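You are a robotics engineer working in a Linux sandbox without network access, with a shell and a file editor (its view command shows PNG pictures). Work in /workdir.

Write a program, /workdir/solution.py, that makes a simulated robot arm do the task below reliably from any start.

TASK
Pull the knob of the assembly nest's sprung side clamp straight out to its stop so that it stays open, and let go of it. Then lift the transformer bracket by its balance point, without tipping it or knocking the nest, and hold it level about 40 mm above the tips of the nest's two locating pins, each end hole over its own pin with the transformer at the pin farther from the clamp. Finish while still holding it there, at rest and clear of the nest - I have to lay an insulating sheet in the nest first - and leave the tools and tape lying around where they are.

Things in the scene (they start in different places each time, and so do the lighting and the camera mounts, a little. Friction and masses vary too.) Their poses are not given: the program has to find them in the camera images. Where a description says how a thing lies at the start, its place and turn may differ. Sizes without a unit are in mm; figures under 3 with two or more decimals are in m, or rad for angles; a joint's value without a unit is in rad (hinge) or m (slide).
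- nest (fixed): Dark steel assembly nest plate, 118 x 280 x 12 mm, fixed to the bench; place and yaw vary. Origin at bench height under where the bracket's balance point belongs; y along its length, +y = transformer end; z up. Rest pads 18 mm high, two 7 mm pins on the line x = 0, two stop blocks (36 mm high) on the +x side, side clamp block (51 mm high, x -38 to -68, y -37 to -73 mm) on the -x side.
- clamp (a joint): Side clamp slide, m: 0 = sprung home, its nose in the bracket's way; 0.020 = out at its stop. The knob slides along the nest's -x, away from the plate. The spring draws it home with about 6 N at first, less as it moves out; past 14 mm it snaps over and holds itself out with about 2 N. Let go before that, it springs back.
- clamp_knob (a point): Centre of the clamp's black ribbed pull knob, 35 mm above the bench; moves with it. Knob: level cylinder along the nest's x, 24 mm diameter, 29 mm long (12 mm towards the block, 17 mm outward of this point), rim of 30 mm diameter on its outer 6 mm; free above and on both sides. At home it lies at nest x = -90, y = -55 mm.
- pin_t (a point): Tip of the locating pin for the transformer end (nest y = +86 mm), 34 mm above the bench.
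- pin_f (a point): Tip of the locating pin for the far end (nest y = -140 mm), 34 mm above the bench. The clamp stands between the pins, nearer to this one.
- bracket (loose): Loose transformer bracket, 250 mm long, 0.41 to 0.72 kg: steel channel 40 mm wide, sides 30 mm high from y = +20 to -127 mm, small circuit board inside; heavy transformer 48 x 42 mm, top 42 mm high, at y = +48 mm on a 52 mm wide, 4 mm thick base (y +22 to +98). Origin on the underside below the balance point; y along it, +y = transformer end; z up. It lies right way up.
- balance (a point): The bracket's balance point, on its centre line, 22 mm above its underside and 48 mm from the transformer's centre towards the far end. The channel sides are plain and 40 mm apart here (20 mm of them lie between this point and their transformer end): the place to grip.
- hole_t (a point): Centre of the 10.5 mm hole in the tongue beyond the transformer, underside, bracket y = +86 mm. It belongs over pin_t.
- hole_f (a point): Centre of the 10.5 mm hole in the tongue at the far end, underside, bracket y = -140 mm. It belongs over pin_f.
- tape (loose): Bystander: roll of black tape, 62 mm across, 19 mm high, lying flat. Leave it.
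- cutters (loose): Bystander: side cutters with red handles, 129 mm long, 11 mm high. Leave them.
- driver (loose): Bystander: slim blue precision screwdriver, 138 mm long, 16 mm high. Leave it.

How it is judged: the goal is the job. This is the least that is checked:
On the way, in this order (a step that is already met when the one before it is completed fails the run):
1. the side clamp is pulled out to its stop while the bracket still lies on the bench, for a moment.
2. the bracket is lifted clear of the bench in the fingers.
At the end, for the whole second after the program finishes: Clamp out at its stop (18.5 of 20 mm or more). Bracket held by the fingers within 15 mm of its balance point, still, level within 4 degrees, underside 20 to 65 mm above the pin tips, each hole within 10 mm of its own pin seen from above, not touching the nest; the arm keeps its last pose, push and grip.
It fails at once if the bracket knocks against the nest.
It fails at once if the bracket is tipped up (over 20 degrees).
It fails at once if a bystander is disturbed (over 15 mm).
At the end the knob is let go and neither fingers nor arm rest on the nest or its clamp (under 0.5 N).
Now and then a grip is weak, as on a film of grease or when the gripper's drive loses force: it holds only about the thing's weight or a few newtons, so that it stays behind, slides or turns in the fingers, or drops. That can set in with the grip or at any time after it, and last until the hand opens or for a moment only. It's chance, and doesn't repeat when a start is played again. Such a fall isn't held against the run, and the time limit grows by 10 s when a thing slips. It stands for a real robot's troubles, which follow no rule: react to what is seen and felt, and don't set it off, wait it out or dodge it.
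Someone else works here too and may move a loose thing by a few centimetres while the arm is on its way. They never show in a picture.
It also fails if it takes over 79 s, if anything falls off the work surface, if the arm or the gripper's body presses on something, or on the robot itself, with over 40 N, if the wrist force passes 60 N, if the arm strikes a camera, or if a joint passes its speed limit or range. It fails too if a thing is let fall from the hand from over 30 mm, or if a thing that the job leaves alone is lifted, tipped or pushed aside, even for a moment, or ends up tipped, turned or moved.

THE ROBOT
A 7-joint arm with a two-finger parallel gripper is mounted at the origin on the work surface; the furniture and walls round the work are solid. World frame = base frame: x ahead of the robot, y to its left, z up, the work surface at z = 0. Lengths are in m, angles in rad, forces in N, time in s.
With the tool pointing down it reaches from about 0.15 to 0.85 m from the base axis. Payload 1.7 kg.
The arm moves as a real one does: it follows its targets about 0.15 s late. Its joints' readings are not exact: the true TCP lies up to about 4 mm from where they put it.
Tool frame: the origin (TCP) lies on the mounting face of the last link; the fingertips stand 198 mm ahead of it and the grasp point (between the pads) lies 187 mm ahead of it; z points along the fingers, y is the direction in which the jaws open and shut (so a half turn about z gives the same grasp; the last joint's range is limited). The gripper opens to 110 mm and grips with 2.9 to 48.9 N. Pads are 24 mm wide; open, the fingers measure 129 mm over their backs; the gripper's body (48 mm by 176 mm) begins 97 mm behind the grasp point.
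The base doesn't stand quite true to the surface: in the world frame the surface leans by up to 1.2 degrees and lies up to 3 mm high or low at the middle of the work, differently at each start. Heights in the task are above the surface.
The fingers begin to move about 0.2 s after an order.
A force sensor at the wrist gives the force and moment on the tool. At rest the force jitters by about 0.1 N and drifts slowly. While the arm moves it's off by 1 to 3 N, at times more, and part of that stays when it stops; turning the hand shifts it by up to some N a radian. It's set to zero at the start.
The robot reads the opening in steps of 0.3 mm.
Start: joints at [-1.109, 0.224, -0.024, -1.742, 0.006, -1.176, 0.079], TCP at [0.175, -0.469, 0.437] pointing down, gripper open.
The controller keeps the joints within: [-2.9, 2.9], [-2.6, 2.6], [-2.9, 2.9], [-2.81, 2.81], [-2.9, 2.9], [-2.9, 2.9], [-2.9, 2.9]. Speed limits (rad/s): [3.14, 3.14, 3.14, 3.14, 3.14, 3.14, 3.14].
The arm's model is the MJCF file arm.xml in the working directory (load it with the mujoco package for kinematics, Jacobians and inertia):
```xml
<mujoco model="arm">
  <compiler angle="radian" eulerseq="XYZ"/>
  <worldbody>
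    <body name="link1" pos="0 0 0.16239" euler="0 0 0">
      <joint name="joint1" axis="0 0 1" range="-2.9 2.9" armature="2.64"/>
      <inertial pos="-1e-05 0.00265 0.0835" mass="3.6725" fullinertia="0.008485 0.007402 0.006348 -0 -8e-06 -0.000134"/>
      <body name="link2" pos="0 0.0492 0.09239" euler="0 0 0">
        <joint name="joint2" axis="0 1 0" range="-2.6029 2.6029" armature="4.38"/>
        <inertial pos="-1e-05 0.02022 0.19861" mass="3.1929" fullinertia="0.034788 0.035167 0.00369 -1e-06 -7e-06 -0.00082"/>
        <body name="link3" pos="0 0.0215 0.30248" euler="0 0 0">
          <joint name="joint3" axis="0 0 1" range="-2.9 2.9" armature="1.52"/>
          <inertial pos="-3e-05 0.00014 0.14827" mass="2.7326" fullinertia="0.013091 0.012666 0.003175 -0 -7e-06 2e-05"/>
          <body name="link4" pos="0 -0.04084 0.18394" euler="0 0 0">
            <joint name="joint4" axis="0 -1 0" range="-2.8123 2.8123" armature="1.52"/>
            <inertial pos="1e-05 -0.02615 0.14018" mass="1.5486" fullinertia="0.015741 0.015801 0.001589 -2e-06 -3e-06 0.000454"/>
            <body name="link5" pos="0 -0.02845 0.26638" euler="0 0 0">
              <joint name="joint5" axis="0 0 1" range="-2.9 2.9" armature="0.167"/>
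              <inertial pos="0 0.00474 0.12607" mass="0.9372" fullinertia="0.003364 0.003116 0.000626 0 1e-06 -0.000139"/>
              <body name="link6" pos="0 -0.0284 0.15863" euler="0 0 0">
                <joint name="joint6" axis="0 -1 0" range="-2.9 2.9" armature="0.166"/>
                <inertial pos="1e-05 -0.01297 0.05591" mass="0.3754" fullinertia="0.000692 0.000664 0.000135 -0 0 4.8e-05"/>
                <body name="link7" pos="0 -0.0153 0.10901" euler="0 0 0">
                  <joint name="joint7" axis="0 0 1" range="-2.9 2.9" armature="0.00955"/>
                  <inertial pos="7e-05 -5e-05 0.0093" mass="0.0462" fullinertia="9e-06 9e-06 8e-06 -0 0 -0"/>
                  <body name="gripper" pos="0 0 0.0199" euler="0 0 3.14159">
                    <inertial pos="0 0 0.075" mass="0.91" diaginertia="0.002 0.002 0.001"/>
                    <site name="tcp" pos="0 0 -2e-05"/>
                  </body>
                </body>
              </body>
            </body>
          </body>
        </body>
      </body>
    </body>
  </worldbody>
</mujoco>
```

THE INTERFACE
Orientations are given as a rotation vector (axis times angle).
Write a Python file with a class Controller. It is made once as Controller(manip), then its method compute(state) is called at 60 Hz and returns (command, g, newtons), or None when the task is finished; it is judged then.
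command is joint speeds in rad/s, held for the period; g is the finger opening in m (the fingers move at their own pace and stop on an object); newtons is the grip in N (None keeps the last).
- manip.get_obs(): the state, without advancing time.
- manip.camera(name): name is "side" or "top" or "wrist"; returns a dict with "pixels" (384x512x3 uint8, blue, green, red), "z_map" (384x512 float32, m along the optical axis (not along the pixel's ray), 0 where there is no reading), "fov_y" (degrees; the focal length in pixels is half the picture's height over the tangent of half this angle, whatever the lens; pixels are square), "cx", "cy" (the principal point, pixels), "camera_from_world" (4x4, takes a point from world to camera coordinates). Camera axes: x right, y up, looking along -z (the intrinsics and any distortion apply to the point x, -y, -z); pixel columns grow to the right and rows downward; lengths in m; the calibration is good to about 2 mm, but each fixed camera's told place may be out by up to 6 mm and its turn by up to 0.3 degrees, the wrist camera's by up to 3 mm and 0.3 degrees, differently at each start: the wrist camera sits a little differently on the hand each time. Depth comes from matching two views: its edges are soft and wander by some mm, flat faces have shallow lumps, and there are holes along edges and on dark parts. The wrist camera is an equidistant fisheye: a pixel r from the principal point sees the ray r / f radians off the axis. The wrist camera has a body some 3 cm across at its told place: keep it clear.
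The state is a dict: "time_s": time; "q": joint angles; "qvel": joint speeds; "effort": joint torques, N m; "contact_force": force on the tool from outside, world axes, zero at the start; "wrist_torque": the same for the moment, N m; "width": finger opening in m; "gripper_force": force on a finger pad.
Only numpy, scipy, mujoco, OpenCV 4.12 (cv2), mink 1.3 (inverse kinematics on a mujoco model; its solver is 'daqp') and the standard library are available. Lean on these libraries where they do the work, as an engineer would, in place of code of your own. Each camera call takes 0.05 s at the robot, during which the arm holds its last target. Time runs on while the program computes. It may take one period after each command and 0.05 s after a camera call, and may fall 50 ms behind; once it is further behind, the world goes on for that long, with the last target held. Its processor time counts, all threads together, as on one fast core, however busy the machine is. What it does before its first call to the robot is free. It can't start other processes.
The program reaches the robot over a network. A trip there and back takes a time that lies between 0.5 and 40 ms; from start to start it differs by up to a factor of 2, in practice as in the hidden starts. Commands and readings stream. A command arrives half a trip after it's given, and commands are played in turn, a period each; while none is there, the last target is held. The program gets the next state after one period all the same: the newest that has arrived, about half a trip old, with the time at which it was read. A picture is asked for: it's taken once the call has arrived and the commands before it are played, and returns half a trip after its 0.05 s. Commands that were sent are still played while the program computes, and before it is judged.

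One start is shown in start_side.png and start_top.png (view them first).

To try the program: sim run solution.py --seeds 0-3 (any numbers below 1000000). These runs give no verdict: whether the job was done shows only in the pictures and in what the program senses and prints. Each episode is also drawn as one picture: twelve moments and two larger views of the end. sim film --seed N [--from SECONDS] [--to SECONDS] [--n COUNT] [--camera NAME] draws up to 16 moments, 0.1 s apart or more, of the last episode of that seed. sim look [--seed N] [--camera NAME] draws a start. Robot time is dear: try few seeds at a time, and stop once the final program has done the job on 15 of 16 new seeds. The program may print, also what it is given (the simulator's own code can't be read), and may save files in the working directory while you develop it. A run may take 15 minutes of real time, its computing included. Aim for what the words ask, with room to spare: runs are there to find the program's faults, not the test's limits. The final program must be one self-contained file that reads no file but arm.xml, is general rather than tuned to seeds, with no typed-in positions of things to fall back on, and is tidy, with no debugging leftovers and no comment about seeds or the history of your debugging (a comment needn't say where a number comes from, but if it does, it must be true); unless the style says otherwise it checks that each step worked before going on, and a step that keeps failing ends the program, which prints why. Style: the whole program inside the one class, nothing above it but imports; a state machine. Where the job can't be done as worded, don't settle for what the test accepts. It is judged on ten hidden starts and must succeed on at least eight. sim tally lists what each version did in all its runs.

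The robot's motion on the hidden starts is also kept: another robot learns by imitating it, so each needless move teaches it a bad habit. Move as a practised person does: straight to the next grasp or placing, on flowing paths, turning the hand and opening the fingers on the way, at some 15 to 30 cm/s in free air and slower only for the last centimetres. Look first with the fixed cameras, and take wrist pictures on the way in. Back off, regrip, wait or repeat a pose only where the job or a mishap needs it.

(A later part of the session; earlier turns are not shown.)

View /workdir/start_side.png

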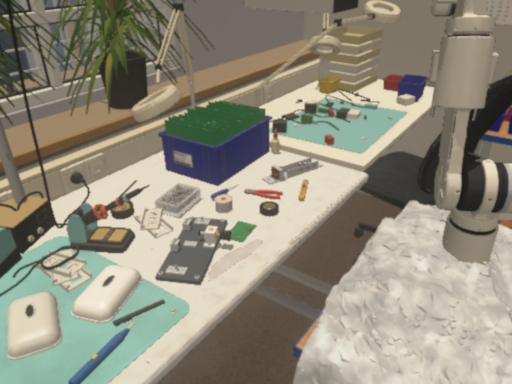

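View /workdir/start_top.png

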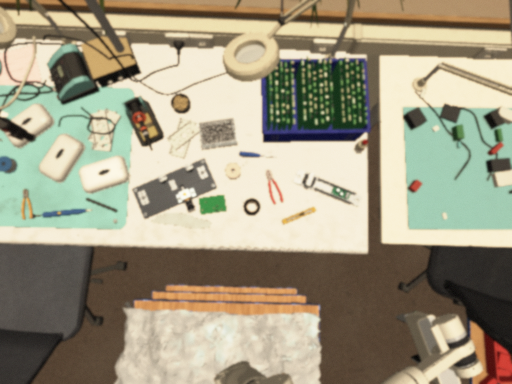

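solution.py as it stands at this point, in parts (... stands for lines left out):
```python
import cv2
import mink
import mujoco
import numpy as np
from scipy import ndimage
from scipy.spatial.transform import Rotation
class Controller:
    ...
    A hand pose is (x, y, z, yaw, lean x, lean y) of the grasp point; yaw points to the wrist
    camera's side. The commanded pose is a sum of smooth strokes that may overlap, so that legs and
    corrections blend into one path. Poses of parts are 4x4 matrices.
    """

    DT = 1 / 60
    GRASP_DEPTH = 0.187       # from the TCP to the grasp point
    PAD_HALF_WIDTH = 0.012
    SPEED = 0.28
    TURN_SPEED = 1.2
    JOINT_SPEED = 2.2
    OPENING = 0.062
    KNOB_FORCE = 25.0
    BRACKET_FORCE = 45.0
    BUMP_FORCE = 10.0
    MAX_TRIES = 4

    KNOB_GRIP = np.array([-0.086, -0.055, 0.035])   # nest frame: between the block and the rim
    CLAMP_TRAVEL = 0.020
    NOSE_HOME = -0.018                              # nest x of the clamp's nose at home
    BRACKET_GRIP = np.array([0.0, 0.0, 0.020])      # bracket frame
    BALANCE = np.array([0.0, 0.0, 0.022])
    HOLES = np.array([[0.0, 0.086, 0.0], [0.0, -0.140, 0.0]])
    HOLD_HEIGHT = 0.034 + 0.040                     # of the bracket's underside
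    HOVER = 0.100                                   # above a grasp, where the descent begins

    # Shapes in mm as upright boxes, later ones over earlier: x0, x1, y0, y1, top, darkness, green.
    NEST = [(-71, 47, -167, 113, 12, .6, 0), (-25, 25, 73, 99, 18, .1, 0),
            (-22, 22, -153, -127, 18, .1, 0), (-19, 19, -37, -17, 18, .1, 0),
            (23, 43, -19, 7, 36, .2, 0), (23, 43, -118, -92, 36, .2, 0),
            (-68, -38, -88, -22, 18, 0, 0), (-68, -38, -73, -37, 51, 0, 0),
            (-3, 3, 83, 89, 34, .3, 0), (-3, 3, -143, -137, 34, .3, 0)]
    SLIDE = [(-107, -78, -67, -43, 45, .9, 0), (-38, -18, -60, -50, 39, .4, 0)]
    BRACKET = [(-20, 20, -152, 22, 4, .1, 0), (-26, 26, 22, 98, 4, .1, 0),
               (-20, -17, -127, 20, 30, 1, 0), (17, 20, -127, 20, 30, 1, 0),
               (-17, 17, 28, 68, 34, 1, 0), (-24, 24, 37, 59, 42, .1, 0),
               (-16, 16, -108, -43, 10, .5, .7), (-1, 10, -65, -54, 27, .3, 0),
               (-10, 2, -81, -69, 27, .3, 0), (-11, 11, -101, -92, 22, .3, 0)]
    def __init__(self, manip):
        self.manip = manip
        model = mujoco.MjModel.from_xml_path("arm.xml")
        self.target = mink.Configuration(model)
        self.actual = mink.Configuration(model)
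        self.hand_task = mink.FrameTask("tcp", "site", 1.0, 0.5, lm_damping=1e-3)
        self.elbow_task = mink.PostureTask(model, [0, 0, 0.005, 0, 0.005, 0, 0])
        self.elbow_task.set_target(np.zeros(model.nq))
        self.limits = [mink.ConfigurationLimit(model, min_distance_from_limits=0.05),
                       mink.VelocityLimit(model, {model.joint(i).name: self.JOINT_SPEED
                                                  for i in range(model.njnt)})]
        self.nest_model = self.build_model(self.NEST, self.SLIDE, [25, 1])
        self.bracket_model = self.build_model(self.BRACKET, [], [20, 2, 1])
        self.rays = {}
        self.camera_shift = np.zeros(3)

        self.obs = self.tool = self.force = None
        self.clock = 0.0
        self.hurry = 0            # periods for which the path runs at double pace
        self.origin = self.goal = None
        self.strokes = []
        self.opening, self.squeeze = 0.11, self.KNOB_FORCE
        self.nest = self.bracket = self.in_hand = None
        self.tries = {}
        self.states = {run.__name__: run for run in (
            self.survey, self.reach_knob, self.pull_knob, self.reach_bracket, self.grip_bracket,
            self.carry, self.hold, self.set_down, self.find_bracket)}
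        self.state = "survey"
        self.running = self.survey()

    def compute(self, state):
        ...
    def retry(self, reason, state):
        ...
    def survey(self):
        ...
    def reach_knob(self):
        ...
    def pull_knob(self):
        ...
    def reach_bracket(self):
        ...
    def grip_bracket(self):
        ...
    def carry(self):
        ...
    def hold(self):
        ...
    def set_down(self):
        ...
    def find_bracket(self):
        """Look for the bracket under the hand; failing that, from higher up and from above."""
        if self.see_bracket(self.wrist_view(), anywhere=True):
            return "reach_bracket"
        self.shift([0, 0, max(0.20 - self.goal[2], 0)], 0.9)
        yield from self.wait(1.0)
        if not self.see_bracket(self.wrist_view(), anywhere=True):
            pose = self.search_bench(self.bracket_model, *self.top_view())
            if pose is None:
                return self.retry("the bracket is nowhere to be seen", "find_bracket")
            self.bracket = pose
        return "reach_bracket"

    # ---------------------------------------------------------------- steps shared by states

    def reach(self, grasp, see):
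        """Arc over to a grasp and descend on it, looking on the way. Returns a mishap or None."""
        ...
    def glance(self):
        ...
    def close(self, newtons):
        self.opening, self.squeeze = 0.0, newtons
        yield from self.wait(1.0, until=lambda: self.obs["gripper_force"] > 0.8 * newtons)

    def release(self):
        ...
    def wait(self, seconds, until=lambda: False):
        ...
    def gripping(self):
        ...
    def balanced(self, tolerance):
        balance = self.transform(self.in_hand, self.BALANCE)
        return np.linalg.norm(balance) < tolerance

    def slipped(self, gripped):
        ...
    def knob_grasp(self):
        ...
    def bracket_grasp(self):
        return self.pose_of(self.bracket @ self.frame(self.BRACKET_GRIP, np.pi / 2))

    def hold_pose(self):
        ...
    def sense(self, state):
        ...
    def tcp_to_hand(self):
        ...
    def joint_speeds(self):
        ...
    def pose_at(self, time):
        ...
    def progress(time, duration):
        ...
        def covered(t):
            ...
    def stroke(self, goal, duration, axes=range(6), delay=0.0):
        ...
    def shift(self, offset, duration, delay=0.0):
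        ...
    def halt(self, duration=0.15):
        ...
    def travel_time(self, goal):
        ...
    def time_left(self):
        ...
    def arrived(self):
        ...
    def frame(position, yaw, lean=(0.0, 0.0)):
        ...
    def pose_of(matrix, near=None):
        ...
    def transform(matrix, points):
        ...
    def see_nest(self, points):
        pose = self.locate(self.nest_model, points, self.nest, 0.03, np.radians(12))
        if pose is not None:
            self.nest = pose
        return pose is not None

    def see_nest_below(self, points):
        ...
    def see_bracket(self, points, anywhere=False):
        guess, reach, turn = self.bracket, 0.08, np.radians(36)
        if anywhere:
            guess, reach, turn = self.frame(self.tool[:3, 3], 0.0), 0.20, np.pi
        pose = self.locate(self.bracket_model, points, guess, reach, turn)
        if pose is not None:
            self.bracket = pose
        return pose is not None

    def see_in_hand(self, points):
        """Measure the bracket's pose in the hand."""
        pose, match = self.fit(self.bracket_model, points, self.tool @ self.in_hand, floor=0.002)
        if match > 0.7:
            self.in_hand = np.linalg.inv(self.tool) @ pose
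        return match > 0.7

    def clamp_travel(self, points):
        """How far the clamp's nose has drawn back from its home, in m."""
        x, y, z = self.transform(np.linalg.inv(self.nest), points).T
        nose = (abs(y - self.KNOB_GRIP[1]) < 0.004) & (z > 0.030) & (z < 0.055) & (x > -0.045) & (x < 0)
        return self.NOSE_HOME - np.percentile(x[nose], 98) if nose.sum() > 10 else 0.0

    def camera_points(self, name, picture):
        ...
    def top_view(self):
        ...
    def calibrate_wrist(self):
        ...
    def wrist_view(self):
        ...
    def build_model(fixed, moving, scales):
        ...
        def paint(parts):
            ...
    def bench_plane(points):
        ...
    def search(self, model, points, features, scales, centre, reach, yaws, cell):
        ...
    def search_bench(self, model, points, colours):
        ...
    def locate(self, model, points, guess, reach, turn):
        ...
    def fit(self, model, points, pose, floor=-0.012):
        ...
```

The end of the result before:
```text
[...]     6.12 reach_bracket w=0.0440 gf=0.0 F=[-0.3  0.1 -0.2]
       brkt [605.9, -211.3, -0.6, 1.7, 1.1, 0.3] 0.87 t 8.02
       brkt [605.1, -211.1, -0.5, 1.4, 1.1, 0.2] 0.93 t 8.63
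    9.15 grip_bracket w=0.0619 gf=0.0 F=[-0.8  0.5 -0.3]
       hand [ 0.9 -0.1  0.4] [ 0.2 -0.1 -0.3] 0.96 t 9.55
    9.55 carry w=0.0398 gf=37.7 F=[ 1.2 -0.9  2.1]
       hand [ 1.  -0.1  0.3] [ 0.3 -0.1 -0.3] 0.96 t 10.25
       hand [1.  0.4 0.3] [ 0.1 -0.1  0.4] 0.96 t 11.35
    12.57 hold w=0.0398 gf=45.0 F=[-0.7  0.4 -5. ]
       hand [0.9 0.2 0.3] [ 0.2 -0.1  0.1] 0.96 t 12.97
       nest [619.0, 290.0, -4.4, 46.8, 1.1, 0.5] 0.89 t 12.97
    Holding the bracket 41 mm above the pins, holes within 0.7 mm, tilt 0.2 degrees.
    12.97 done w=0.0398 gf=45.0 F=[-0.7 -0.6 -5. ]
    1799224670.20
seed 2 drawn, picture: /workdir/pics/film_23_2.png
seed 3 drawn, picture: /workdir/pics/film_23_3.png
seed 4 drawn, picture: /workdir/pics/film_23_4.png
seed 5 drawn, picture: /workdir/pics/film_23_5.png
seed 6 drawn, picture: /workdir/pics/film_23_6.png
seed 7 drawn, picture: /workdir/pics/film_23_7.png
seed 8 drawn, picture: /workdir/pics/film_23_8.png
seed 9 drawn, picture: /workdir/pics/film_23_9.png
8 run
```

```bash
cd /workdir; python plot.py 639.81 7.5 13; python - <<'E'
import pickle,glob,numpy as np
np.set_printoptions(suppress=True,linewidth=200)
for n in ('639.81','670.20'):
  p,L=pickle.load(open(glob.glob(f'data/r*{n}.pkl')[0],'rb'))
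  i=[x['state'] for x in L].index('grip_bracket')
  for x in L[i+8:i+45]: s=x['st']; print(round(s['time_s'],3),((x['act']-x['cmd'])*[1e3,1e3,1e3,57,57,57]).round(1),s['contact_force'].round(1),s['wrist_torque'].round(2),round(s['width'],4),round(s['gripper_force'],1))
E
```

View /workdir/a.png

View /workdir/b.png

```text
[0.001, 0.002, 0.009, 0.021, 0.021, 0.022, 0.037, 0.037, 0.038, 0.042, 0.044, 0.482]
9.775 [ 0.   0.7  3.6  0.1  0.1 -0. ] [-0.4  0.1 -0.3] [-0.01  0.01 -0.01] 0.0619 0.0
9.792 [ 0.1  0.7  3.2  0.1  0.1 -0. ] [-2.4  2.4 17. ] [1.2  0.79 0.05] 0.0619 9.1
9.808 [ 0.   0.7  3.2  0.   0.1 -0. ] [-2.5  2.  20.8] [1.2  0.83 0.05] 0.0619 10.6
9.825 [ 0.1  0.7  3.2  0.   0.1 -0. ] [-2.8  2.3 18.4] [1.19 0.82 0.05] 0.0622 9.5
9.842 [ 0.1  0.7  3.2  0.1  0.1 -0. ] [-3.1  2.2 18.2] [1.17 0.91 0.07] 0.0622 9.2
9.858 [ 0.1  0.7  3.1  0.1  0.1 -0. ] [-3.5  2.5 18.4] [1.23 0.96 0.07] 0.0622 9.4
9.875 [ 0.   0.8  3.1  0.1  0.1 -0. ] [-5.   4.  20.1] [1.64 1.32 0.09] 0.0619 10.2
9.892 [-0.2  1.   3.1  0.1  0.1 -0.1] [-8.4  7.1 22. ] [2.37 2.15 0.18] 0.061 11.2
9.908 [-0.6  1.5  3.   0.   0.2 -0.2] [-9.1  9.1 24.3] [2.84 2.31 0.17] 0.0594 12.0
9.925 [-1.1  2.2  2.9  0.   0.3 -0.2] [-10.2  10.8  26.9] [3.32 2.64 0.2 ] 0.0577 13.3
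9.942 [-1.7  2.9  2.7  0.   0.4 -0.3] [-12.9  12.6  30.6] [3.9  3.08 0.23] 0.0557 15.2
9.958 [-2.3  3.7  2.6 -0.   0.5 -0.4] [-14.2  14.9  32.5] [4.45 3.44 0.26] 0.0535 16.6
9.975 [-2.8  4.4  2.5 -0.   0.5 -0.5] [-13.4  13.   32.1] [3.95 3.27 0.33] 0.051 19.6
9.992 [-3.2  4.8  2.4 -0.   0.6 -0.6] [-15.2  15.5  31.7] [4.56 3.63 0.27] 0.0487 16.4
10.008 [-3.5  5.3  2.3  0.   0.6 -0.6] [-17.5  17.7  30.8] [4.86 4.14 0.39] 0.0462 15.2
10.025 [-4.   6.   2.1  0.   0.7 -0.7] [-17.7  19.9  31.4] [5.15 4.06 0.38] 0.0437 15.7
10.042 [-4.6  6.7  1.9  0.   0.8 -0.8] [-19.1  20.9  32. ] [5.33 4.38 0.41] 0.0409 16.1
10.058 [-4.3  6.5  1.8  0.1  0.8 -0.7] [-15.8  13.9  28.7] [3.15 3.37 0.36] 0.0398 44.5
10.15 [-0.1  3.2  2.1  0.1  0.1 -0.2] [-3.2  1.8 11.1] [ 0.73  0.95 -0.04] 0.0398 44.8
10.167 [ 0.5  2.7  2.1  0.1 -0.  -0.1] [-2.2  1.5 10.8] [ 0.63  0.82 -0.03] 0.0398 44.8
10.183 [ 0.7  2.4  2.   0.1 -0.1 -0.1] [-3.   2.1 11.8] [ 0.83  0.98 -0.02] 0.0398 44.8
10.2 [ 0.8  2.4  1.9  0.1 -0.1 -0.1] [-4.   3.3 14.3] [1.12 1.18 0.  ] 0.0398 44.8
10.217 [ 0.8  2.4  1.6  0.1 -0.1 -0.1] [-3.8  3.3 14.5] [ 1.13  1.12 -0.  ] 0.0398 44.8
10.233 [ 0.8  2.4  1.3  0.1 -0.1 -0.1] [-3.6  3.1 14.5] [ 1.1   1.09 -0.01] 0.0398 44.8
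10.25 [ 0.8  2.4  0.9  0.1 -0.1 -0.1] [-3.9  3.4 14.1] [1.12 1.13 0.  ] 0.0398 44.8
10.267 [ 0.8  2.4  0.3  0.1 -0.1 -0.1] [-3.9  3.3 14.2] [ 1.11  1.13 -0.  ] 0.0398 44.8
10.283 [ 0.8  2.4 -0.4  0.1 -0.1 -0.1] [-3.9  3.3 14.3] [1.11 1.11 0.  ] 0.0398 44.8
10.3 [ 0.8  2.4 -1.2  0.1 -0.1 -0.1] [-3.5  3.1 14.1] [ 1.06  1.05 -0.  ] 0.0398 44.8
10.317 [ 0.8  2.4 -2.1  0.1 -0.1 -0.1] [-3.4  3.1 13.8] [ 1.05  1.01 -0.  ] 0.0398 44.8
10.333 [ 0.7  2.4 -3.2  0.1 -0.1 -0.1] [-3.1  3.1 13.4] [ 1.03  0.98 -0.01] 0.0398 44.8
10.35 [ 0.8  2.4 -4.5  0.1 -0.1 -0.1] [-3.   2.9 12.7] [ 0.97  0.93 -0.01] 0.0398 44.8
10.367 [ 0.7  2.4 -5.9  0.1 -0.1 -0.1] [-2.8  2.8 11.5] [ 0.9   0.83 -0.01] 0.0398 44.8
10.383 [ 0.8  2.4 -7.4  0.1 -0.1 -0.1] [-2.3  2.4 10.1] [ 0.81  0.73 -0.01] 0.0398 44.8
10.4 [ 0.7  2.4 -9.1  0.1 -0.1 -0.1] [-1.6  2.1  7.2] [ 0.66  0.56 -0.02] 0.0398 44.8
10.417 [  0.7   2.4 -10.9   0.1  -0.1  -0.1] [-1.   1.3  3.3] [ 0.44  0.35 -0.04] 0.0398 44.8
10.433 [  0.8   2.4 -12.9   0.1  -0.1  -0.1] [-0.1  0.9 -1.2] [ 0.18  0.09 -0.03] 0.0398 44.8
10.45 [  0.7   2.4 -15.    0.1  -0.   -0.1] [-0.1 -0.2 -4.3] [-0.08  0.05  0.01] 0.0398 44.8
9.283 [0.3 0.2 3.9 0.1 0.  0. ] [-0.3 -0.1 -0.9] [ 0.01 -0.01 -0.01] 0.0619 0.1
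9.3 [0.3 0.2 3.4 0.1 0.  0. ] [-1.2  1.3  8.5] [ 0.14  0.54 -0.07] 0.0619 5.2
9.317 [0.4 0.1 3.2 0.1 0.  0. ] [-1.3  2.  11.1] [ 0.26  0.64 -0.09] 0.0619 5.9
9.333 [0.3 0.1 3.1 0.1 0.  0. ] [-1.3  2.3 11.9] [ 0.3   0.63 -0.11] 0.0619 6.4
9.35 [0.4 0.1 3.1 0.1 0.  0. ] [-2.1  2.7 10.9] [ 0.37  0.78 -0.13] 0.0619 5.7
9.367 [ 0.4  0.   3.1  0.  -0.   0. ] [-2.3  2.6 10.8] [ 0.37  0.86 -0.13] 0.0619 5.6
9.383 [0.2 0.  3.  0.  0.  0. ] [-6.2  3.  11.9] [ 0.38  1.66 -0.15] 0.0613 6.0
9.4 [-0.2 -0.1  3.   0.   0.1  0. ] [-8.5  3.  11.9] [ 0.43  2.19 -0.2 ] 0.0602 6.1
9.417 [-0.8 -0.1  2.9 -0.   0.2  0. ] [-10.3   2.6  11.7] [ 0.37  2.39 -0.2 ] 0.0585 6.1
9.433 [-1.5 -0.2  2.7 -0.   0.2  0. ] [-11.8   2.4  12.6] [ 0.43  2.73 -0.23] 0.0566 6.4
9.45 [-2.3 -0.2  2.5 -0.1  0.3  0. ] [-13.1   2.4  12.4] [ 0.45  3.03 -0.24] 0.0546 6.5
9.467 [-3.1 -0.4  2.4 -0.1  0.4 -0. ] [-12.2   1.6  11. ] [ 0.38  2.9  -0.23] 0.0521 5.9
9.483 [-3.1 -0.6  2.1 -0.1  0.4  0. ] [-0.1 -1.7 -1.9] [-0.12 -0.1  -0.03] 0.0496 0.0
9.5 [-2.3 -0.8  1.8 -0.1  0.2  0. ] [-3.  -0.3 -1. ] [ 0.04  0.14 -0.  ] 0.047 0.0
9.517 [-1.1 -1.1  1.7 -0.1  0.1  0.1] [ 0.2 -0.5 -0.5] [-0.02 -0.14 -0.02] 0.0445 0.0
9.533 [-0.5 -1.3  1.5 -0.1 -0.1  0.1] [-0.2 -0.3 -0.4] [-0.01 -0.06 -0.01] 0.042 0.0
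9.55 [ 0.  -1.3  1.4 -0.1 -0.1  0.1] [ 1.2 -0.9  2.1] [-0.14  0.38 -0.09] 0.0398 37.7
9.633 [ 0.  -1.3  1.3 -0.1 -0.1  0.1] [-2.   0.6  4.6] [0.14 0.15 0.  ] 0.0398 45.0
9.65 [ 0.  -1.4  1.3 -0.1 -0.1  0.1] [-2.3  0.8  4.9] [0.19 0.19 0.01] 0.0398 45.0
9.667 [ 0.  -1.3  1.2 -0.1 -0.1  0.1] [-2.2  0.7  5. ] [0.19 0.18 0.  ] 0.0398 45.0
9.683 [ 0.  -1.3  1.  -0.1 -0.1  0.1] [-2.5  0.8  5.1] [0.2  0.2  0.01] 0.0398 45.0
9.7 [ 0.  -1.4  0.8 -0.1 -0.1  0.1] [-2.4  0.8  5.5] [0.17 0.23 0.  ] 0.0398 45.0
9.717 [ 0.  -1.3  0.5 -0.1 -0.1  0.1] [-2.7  0.5  5.5] [0.11 0.25 0.01] 0.0398 45.0
9.733 [ 0.  -1.3  0.1 -0.1 -0.1  0.1] [-2.7  0.3  5.5] [0.08 0.25 0.  ] 0.0398 45.0
9.75 [ 0.  -1.3 -0.4 -0.1 -0.1  0.1] [-2.6  0.2  5.1] [ 0.07  0.25 -0.  ] 0.0398 45.0
9.767 [ 0.  -1.3 -1.  -0.1 -0.1  0.1] [-2.6  0.2  4.9] [0.06 0.23 0.  ] 0.0398 45.0
9.783 [ 0.  -1.3 -1.7 -0.1 -0.1  0.1] [-2.6  0.   4.7] [ 0.05  0.22 -0.01] 0.0398 45.0
9.8 [ 0.  -1.3 -2.6 -0.1 -0.1  0.1] [-2.2  0.   4.4] [0.03 0.17 0.01] 0.0398 45.0
9.817 [ 0.  -1.3 -3.6 -0.1 -0.1  0.1] [-2.  -0.2  3.8] [-0.    0.1   0.01] 0.0398 45.0
9.833 [ 0.  -1.3 -4.8 -0.1 -0.1  0.1] [-1.7 -0.4  2.8] [-0.05  0.03  0.01] 0.0398 45.0
9.85 [ 0.  -1.3 -6.1 -0.1 -0.1  0.1] [-1.  -1.   1.6] [-0.15 -0.04  0.  ] 0.0398 45.0
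9.867 [ 0.1 -1.3 -7.5 -0.1 -0.1  0.1] [-0.5 -1.8  0.2] [-0.3  -0.14 -0.01] 0.0398 45.0
9.883 [ 0.  -1.3 -9.  -0.1 -0.1  0.1] [-0.  -1.5 -1.3] [-0.24 -0.22 -0.01] 0.0398 45.0
9.9 [ -0.1  -1.2 -10.7  -0.1  -0.    0.1] [ 0.5 -1.  -3.4] [-0.16 -0.18 -0.01] 0.0398 45.0
9.917 [ -0.3  -0.9 -12.5  -0.1   0.    0.1] [-0.  -0.8 -4.9] [-0.12 -0.09 -0.01] 0.0398 45.0
9.933 [ -0.6  -0.6 -14.3  -0.    0.1   0. ] [-0.7 -0.7 -5.4] [-0.07 -0.06  0.  ] 0.0398 45.0
9.95 [ -1.   -0.2 -16.1  -0.    0.1  -0. ] [-0.  -0.2 -6. ] [ 0.02 -0.04 -0.01] 0.0398 45.0
```

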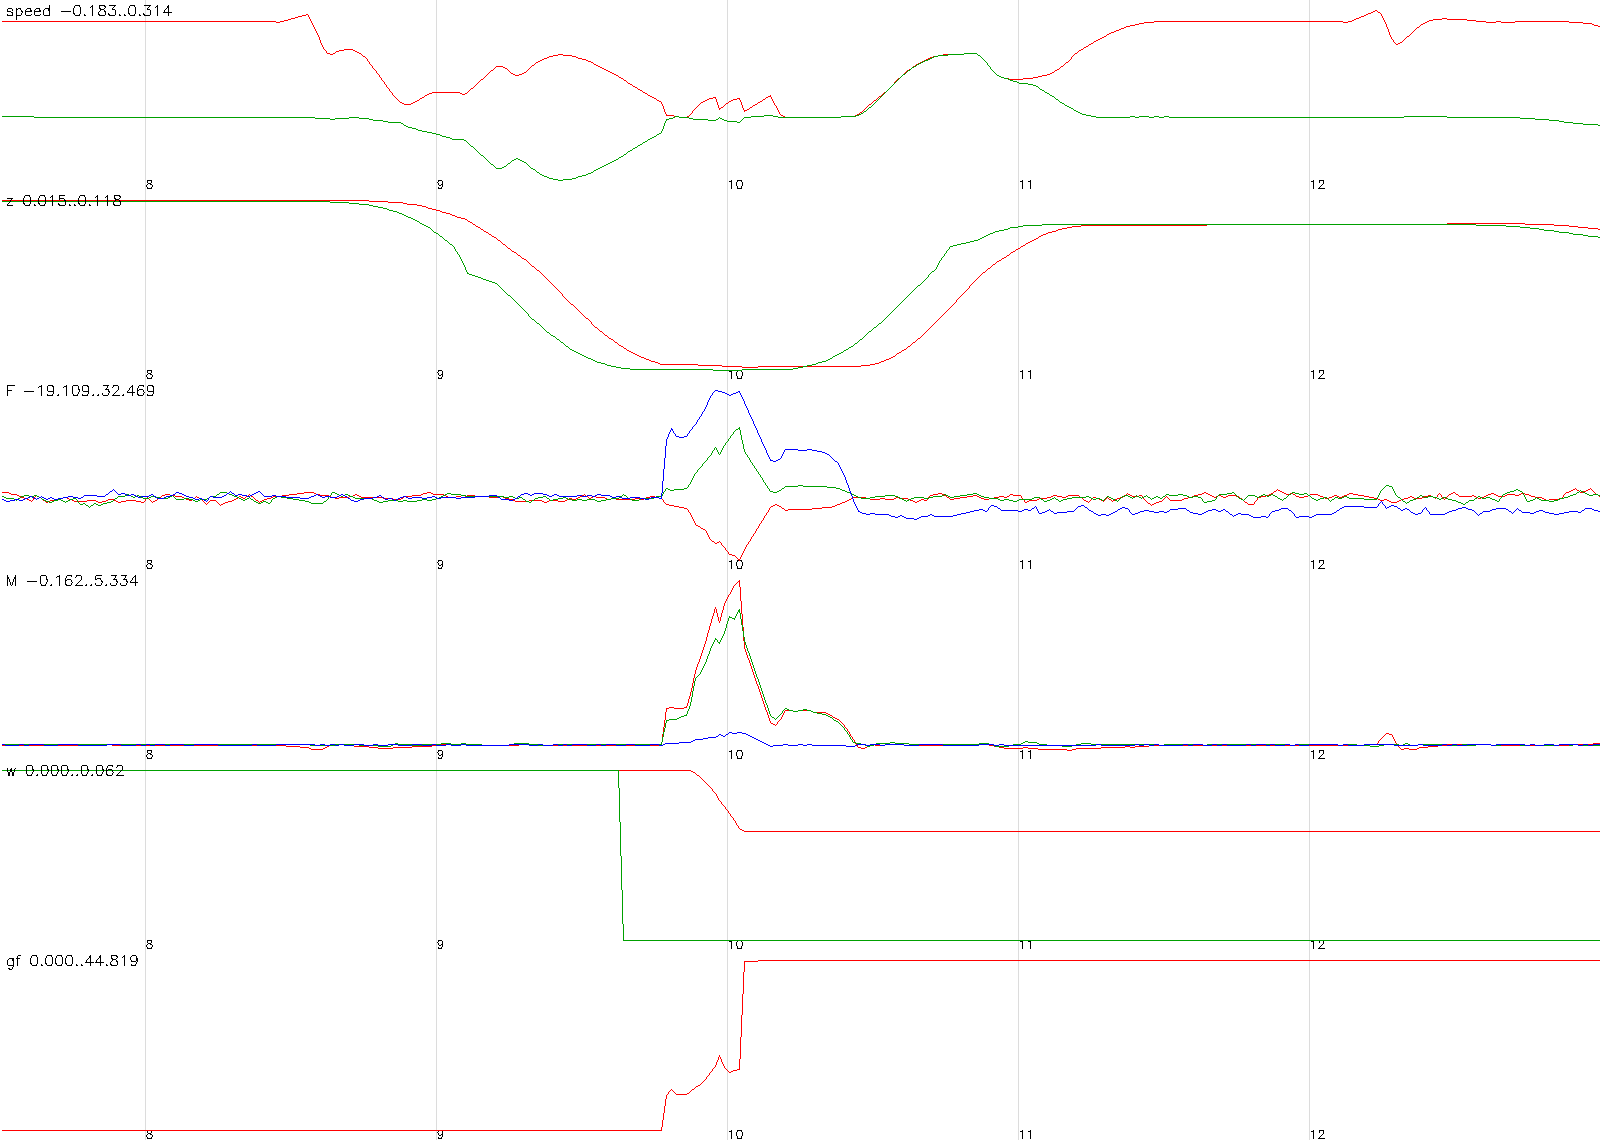

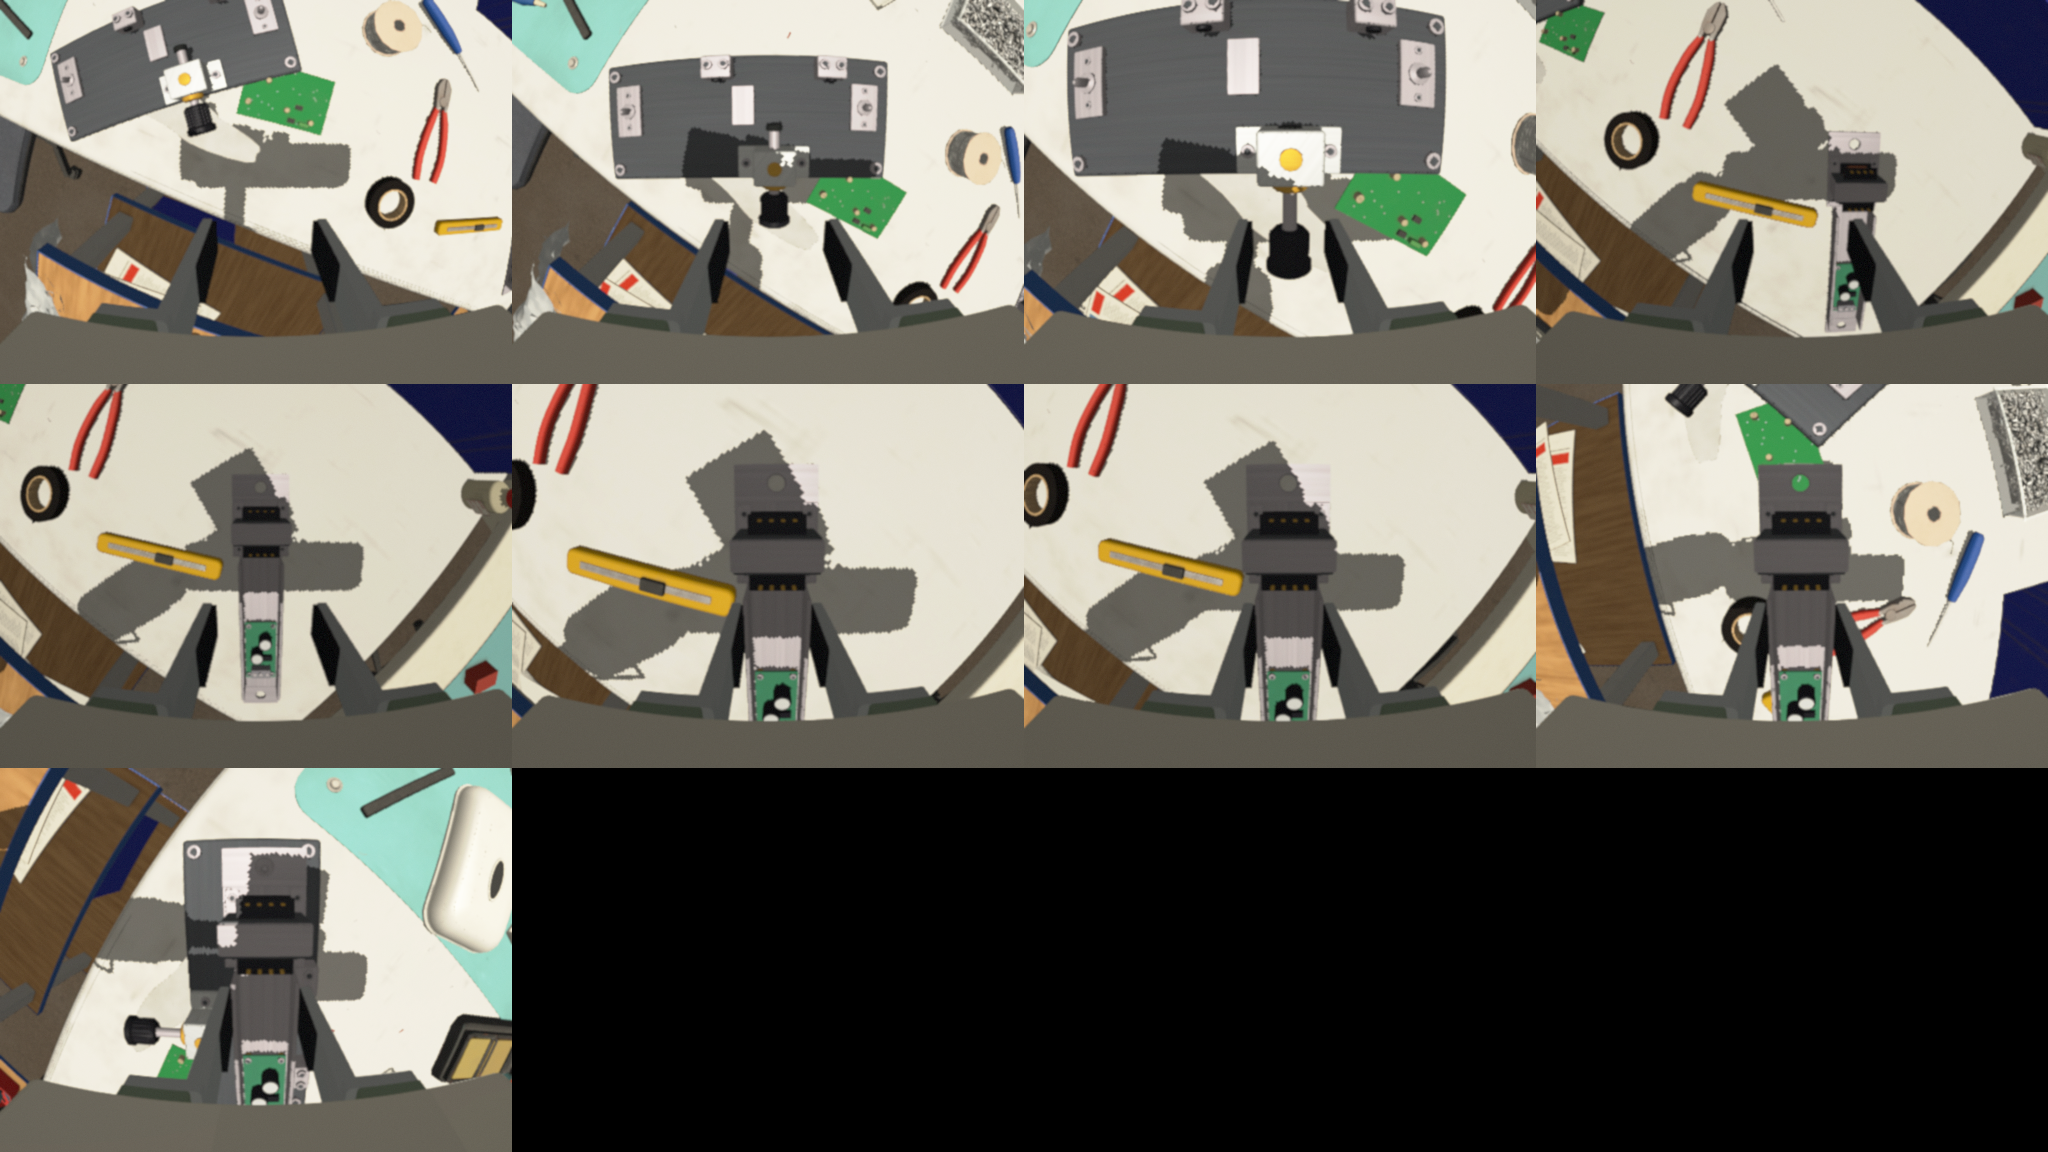

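```bash
cd /workdir; python - <<'E'
s=open('solution.py').read()
def R(a,b):
    global s
    assert a in s,a
    s=s.replace(a,b)
R("    BRACKET_GRIP = np.array([0.0, 0.0, 0.020])      # bracket frame\n","    GRIP_HEIGHTS = (0.022, 0.034)                   # bracket frame: usual and highest grasp point\n")
R("    PAD_HALF_WIDTH = 0.012\n","    FINGERTIP = 0.011         # beyond the grasp point\n    PAD_HALF_WIDTH = 0.012\n")
R("self.frame(self.BRACKET_GRIP, np.pi / 2)","self.frame([0, 0, self.grip_height], np.pi / 2)")
R("        self.tries = {}\n","        self.grip_height = self.GRIP_HEIGHTS[0]\n        self.tries = {}\n")
R("""        if pose is not None:
            self.bracket = pose
        return pose is not None
""","""        if pose is None:
            return False
        self.bracket = pose
        x, y, z = self.transform(np.linalg.inv(pose), points).T
        under_fingers = np.sort(z[(abs(abs(x) - 0.036) < 0.009) & (abs(y) < 0.017) & (z < 0.04)])
        clutter = under_fingers[-4] if len(under_fingers) >= 4 else 0.0
        self.grip_height = np.clip(clutter + 0.005 + self.FINGERTIP, *self.GRIP_HEIGHTS)
        return True
""")
R("""        self.opening, self.squeeze = 0.0, newtons
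        yield from self.wait(1.0, until=lambda: self.obs["gripper_force"] > 0.8 * newtons)
""","""        \"\"\"Close until the grip is felt, easing upwards if a fingertip stands on something.\"\"\"
        self.opening, self.squeeze = 0.0, newtons
        rest = self.force[2]
        for _ in self.wait(1.0, until=lambda: self.obs["gripper_force"] > 0.8 * newtons):
            if self.force[2] - rest > 7.0 and self.arrived():
                self.shift([0, 0, 0.003], 0.25)
            yield
""")
R("""        balance = self.transform(self.in_hand, self.BALANCE)
        return np.linalg.norm(balance) < tolerance
""","""        return abs(self.transform(self.in_hand, self.BALANCE)[0]) < tolerance
""")
open('solution.py','w').write(s)
t=open('tail.txt').read()
t=t.replace("    def clamp_travel","    def see_bracket(s,*a,**k):\n        r=super().see_bracket(*a,**k); print('   grip h',round(s.grip_height*1e3,1)); return r\n    def clamp_travel")
open('tail.txt','w').write(t)
E
cat > go.sh <<'E'
cat solution.py tail.txt $2 > dev.py; sim run dev.py --seeds $1 > last.txt; cat last.txt >> all.txt; grep -E "^seed.*(ran|fail|end)|peaks|Holding|going to|Giving|^    17|Error|grip h (2[3-9]|3)" last.txt | sed 's/(forces.*limit)//'
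E
sh go.sh 3-3; sh go.sh 9-19
```

```text
seed 3: ran (15.13 s, 0.37 s of it while the program computed)
  peaks : {'wrist_N': 9.38, 'joint_speed': 0.24}; upsets: ['bracket was moved 25 mm at 7.8 s']
       grip h 30.2
       grip h 30.0
    Holding the bracket 40 mm above the pins, holes within 1.0 mm, tilt 0.2 degrees.
    1799224794.44
seed 9: ran (14.34 s, 0.34 s of it while the program computed)
  peaks : {'wrist_N': 10.14, 'joint_speed': 0.36}; upsets: ['bracket was moved 22 mm at 7.8 s']
       grip h 29.9
       grip h 30.5
    Holding the bracket 41 mm above the pins, holes within 0.9 mm, tilt 0.2 degrees.
    1799224821.69
seed 10: ran (14.52 s, 0.42 s of it while the program computed)
  peaks : {'wrist_N': 9.52, 'joint_speed': 0.24}
    Holding the bracket 41 mm above the pins, holes within 0.4 mm, tilt 0.3 degrees.
    1799224821.68
seed 11: ran (14.87 s, 0.4 s of it while the program computed)
  peaks : {'wrist_N': 9.81, 'joint_speed': 0.32}
    Holding the bracket 40 mm above the pins, holes within 2.3 mm, tilt 0.4 degrees.
    1799224821.68
seed 12: ran (14.87 s, 0.39 s of it while the program computed)
  peaks : {'wrist_N': 9.69, 'joint_speed': 0.41}
    Holding the bracket 41 mm above the pins, holes within 0.9 mm, tilt 0.1 degrees.
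    1799224821.88
seed 13: ran (15.42 s, 0.38 s of it while the program computed)
  peaks : {'wrist_N': 8.81, 'joint_speed': 0.28}; upsets: ['bracket was moved 32 mm at 8.0 s']
    Holding the bracket 41 mm above the pins, holes within 1.4 mm, tilt 0.3 degrees.
    1799224847.80
seed 14: ran (17.61 s, 0.42 s of it while the program computed)
  peaks : {'wrist_N': 9.71, 'joint_speed': 0.35}
    Holding the bracket 41 mm above the pins, holes within 2.4 mm, tilt 0.1 degrees.
    1799224848.37
seed 15: ran (18.47 s, 0.38 s of it while the program computed)
  peaks : {'wrist_N': 9.82, 'joint_speed': 0.26}
    10.6 s: the bracket slipped; going to set_down.
    Holding the bracket 40 mm above the pins, holes within 1.7 mm, tilt 0.3 degrees.
    17.09 done w=0.0398 gf=45.0 F=[-0.1 -0.4 -4.8]
    1799224854.95
seed 16: ran (15.39 s, 0.38 s of it while the program computed)
  peaks : {'wrist_N': 8.99, 'joint_speed': 0.23}; upsets: ['bracket was moved 20 mm at 8.0 s']
    Holding the bracket 40 mm above the pins, holes within 1.4 mm, tilt 0.1 degrees.
    1799224860.02
seed 17: ran (15.25 s, 0.41 s of it while the program computed)
  peaks : {'wrist_N': 9.09, 'joint_speed': 0.23}
    Holding the bracket 41 mm above the pins, holes within 2.4 mm, tilt 0.1 degrees.
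    1799224877.78
seed 18: ran (14.78 s, 0.38 s of it while the program computed)
  peaks : {'wrist_N': 10.11, 'joint_speed': 0.26}; upsets: ['bracket was moved 35 mm at 8.0 s']
       grip h 25.1
    Holding the bracket 41 mm above the pins, holes within 1.9 mm, tilt 0.1 degrees.
    1799224878.05
seed 19: ran (15.03 s, 0.36 s of it while the program computed)
  peaks : {'wrist_N': 10.02, 'joint_speed': 0.26}
       grip h 29.3
    Holding the bracket 41 mm above the pins, holes within 1.5 mm, tilt 0.4 degrees.
    1799224892.49
```

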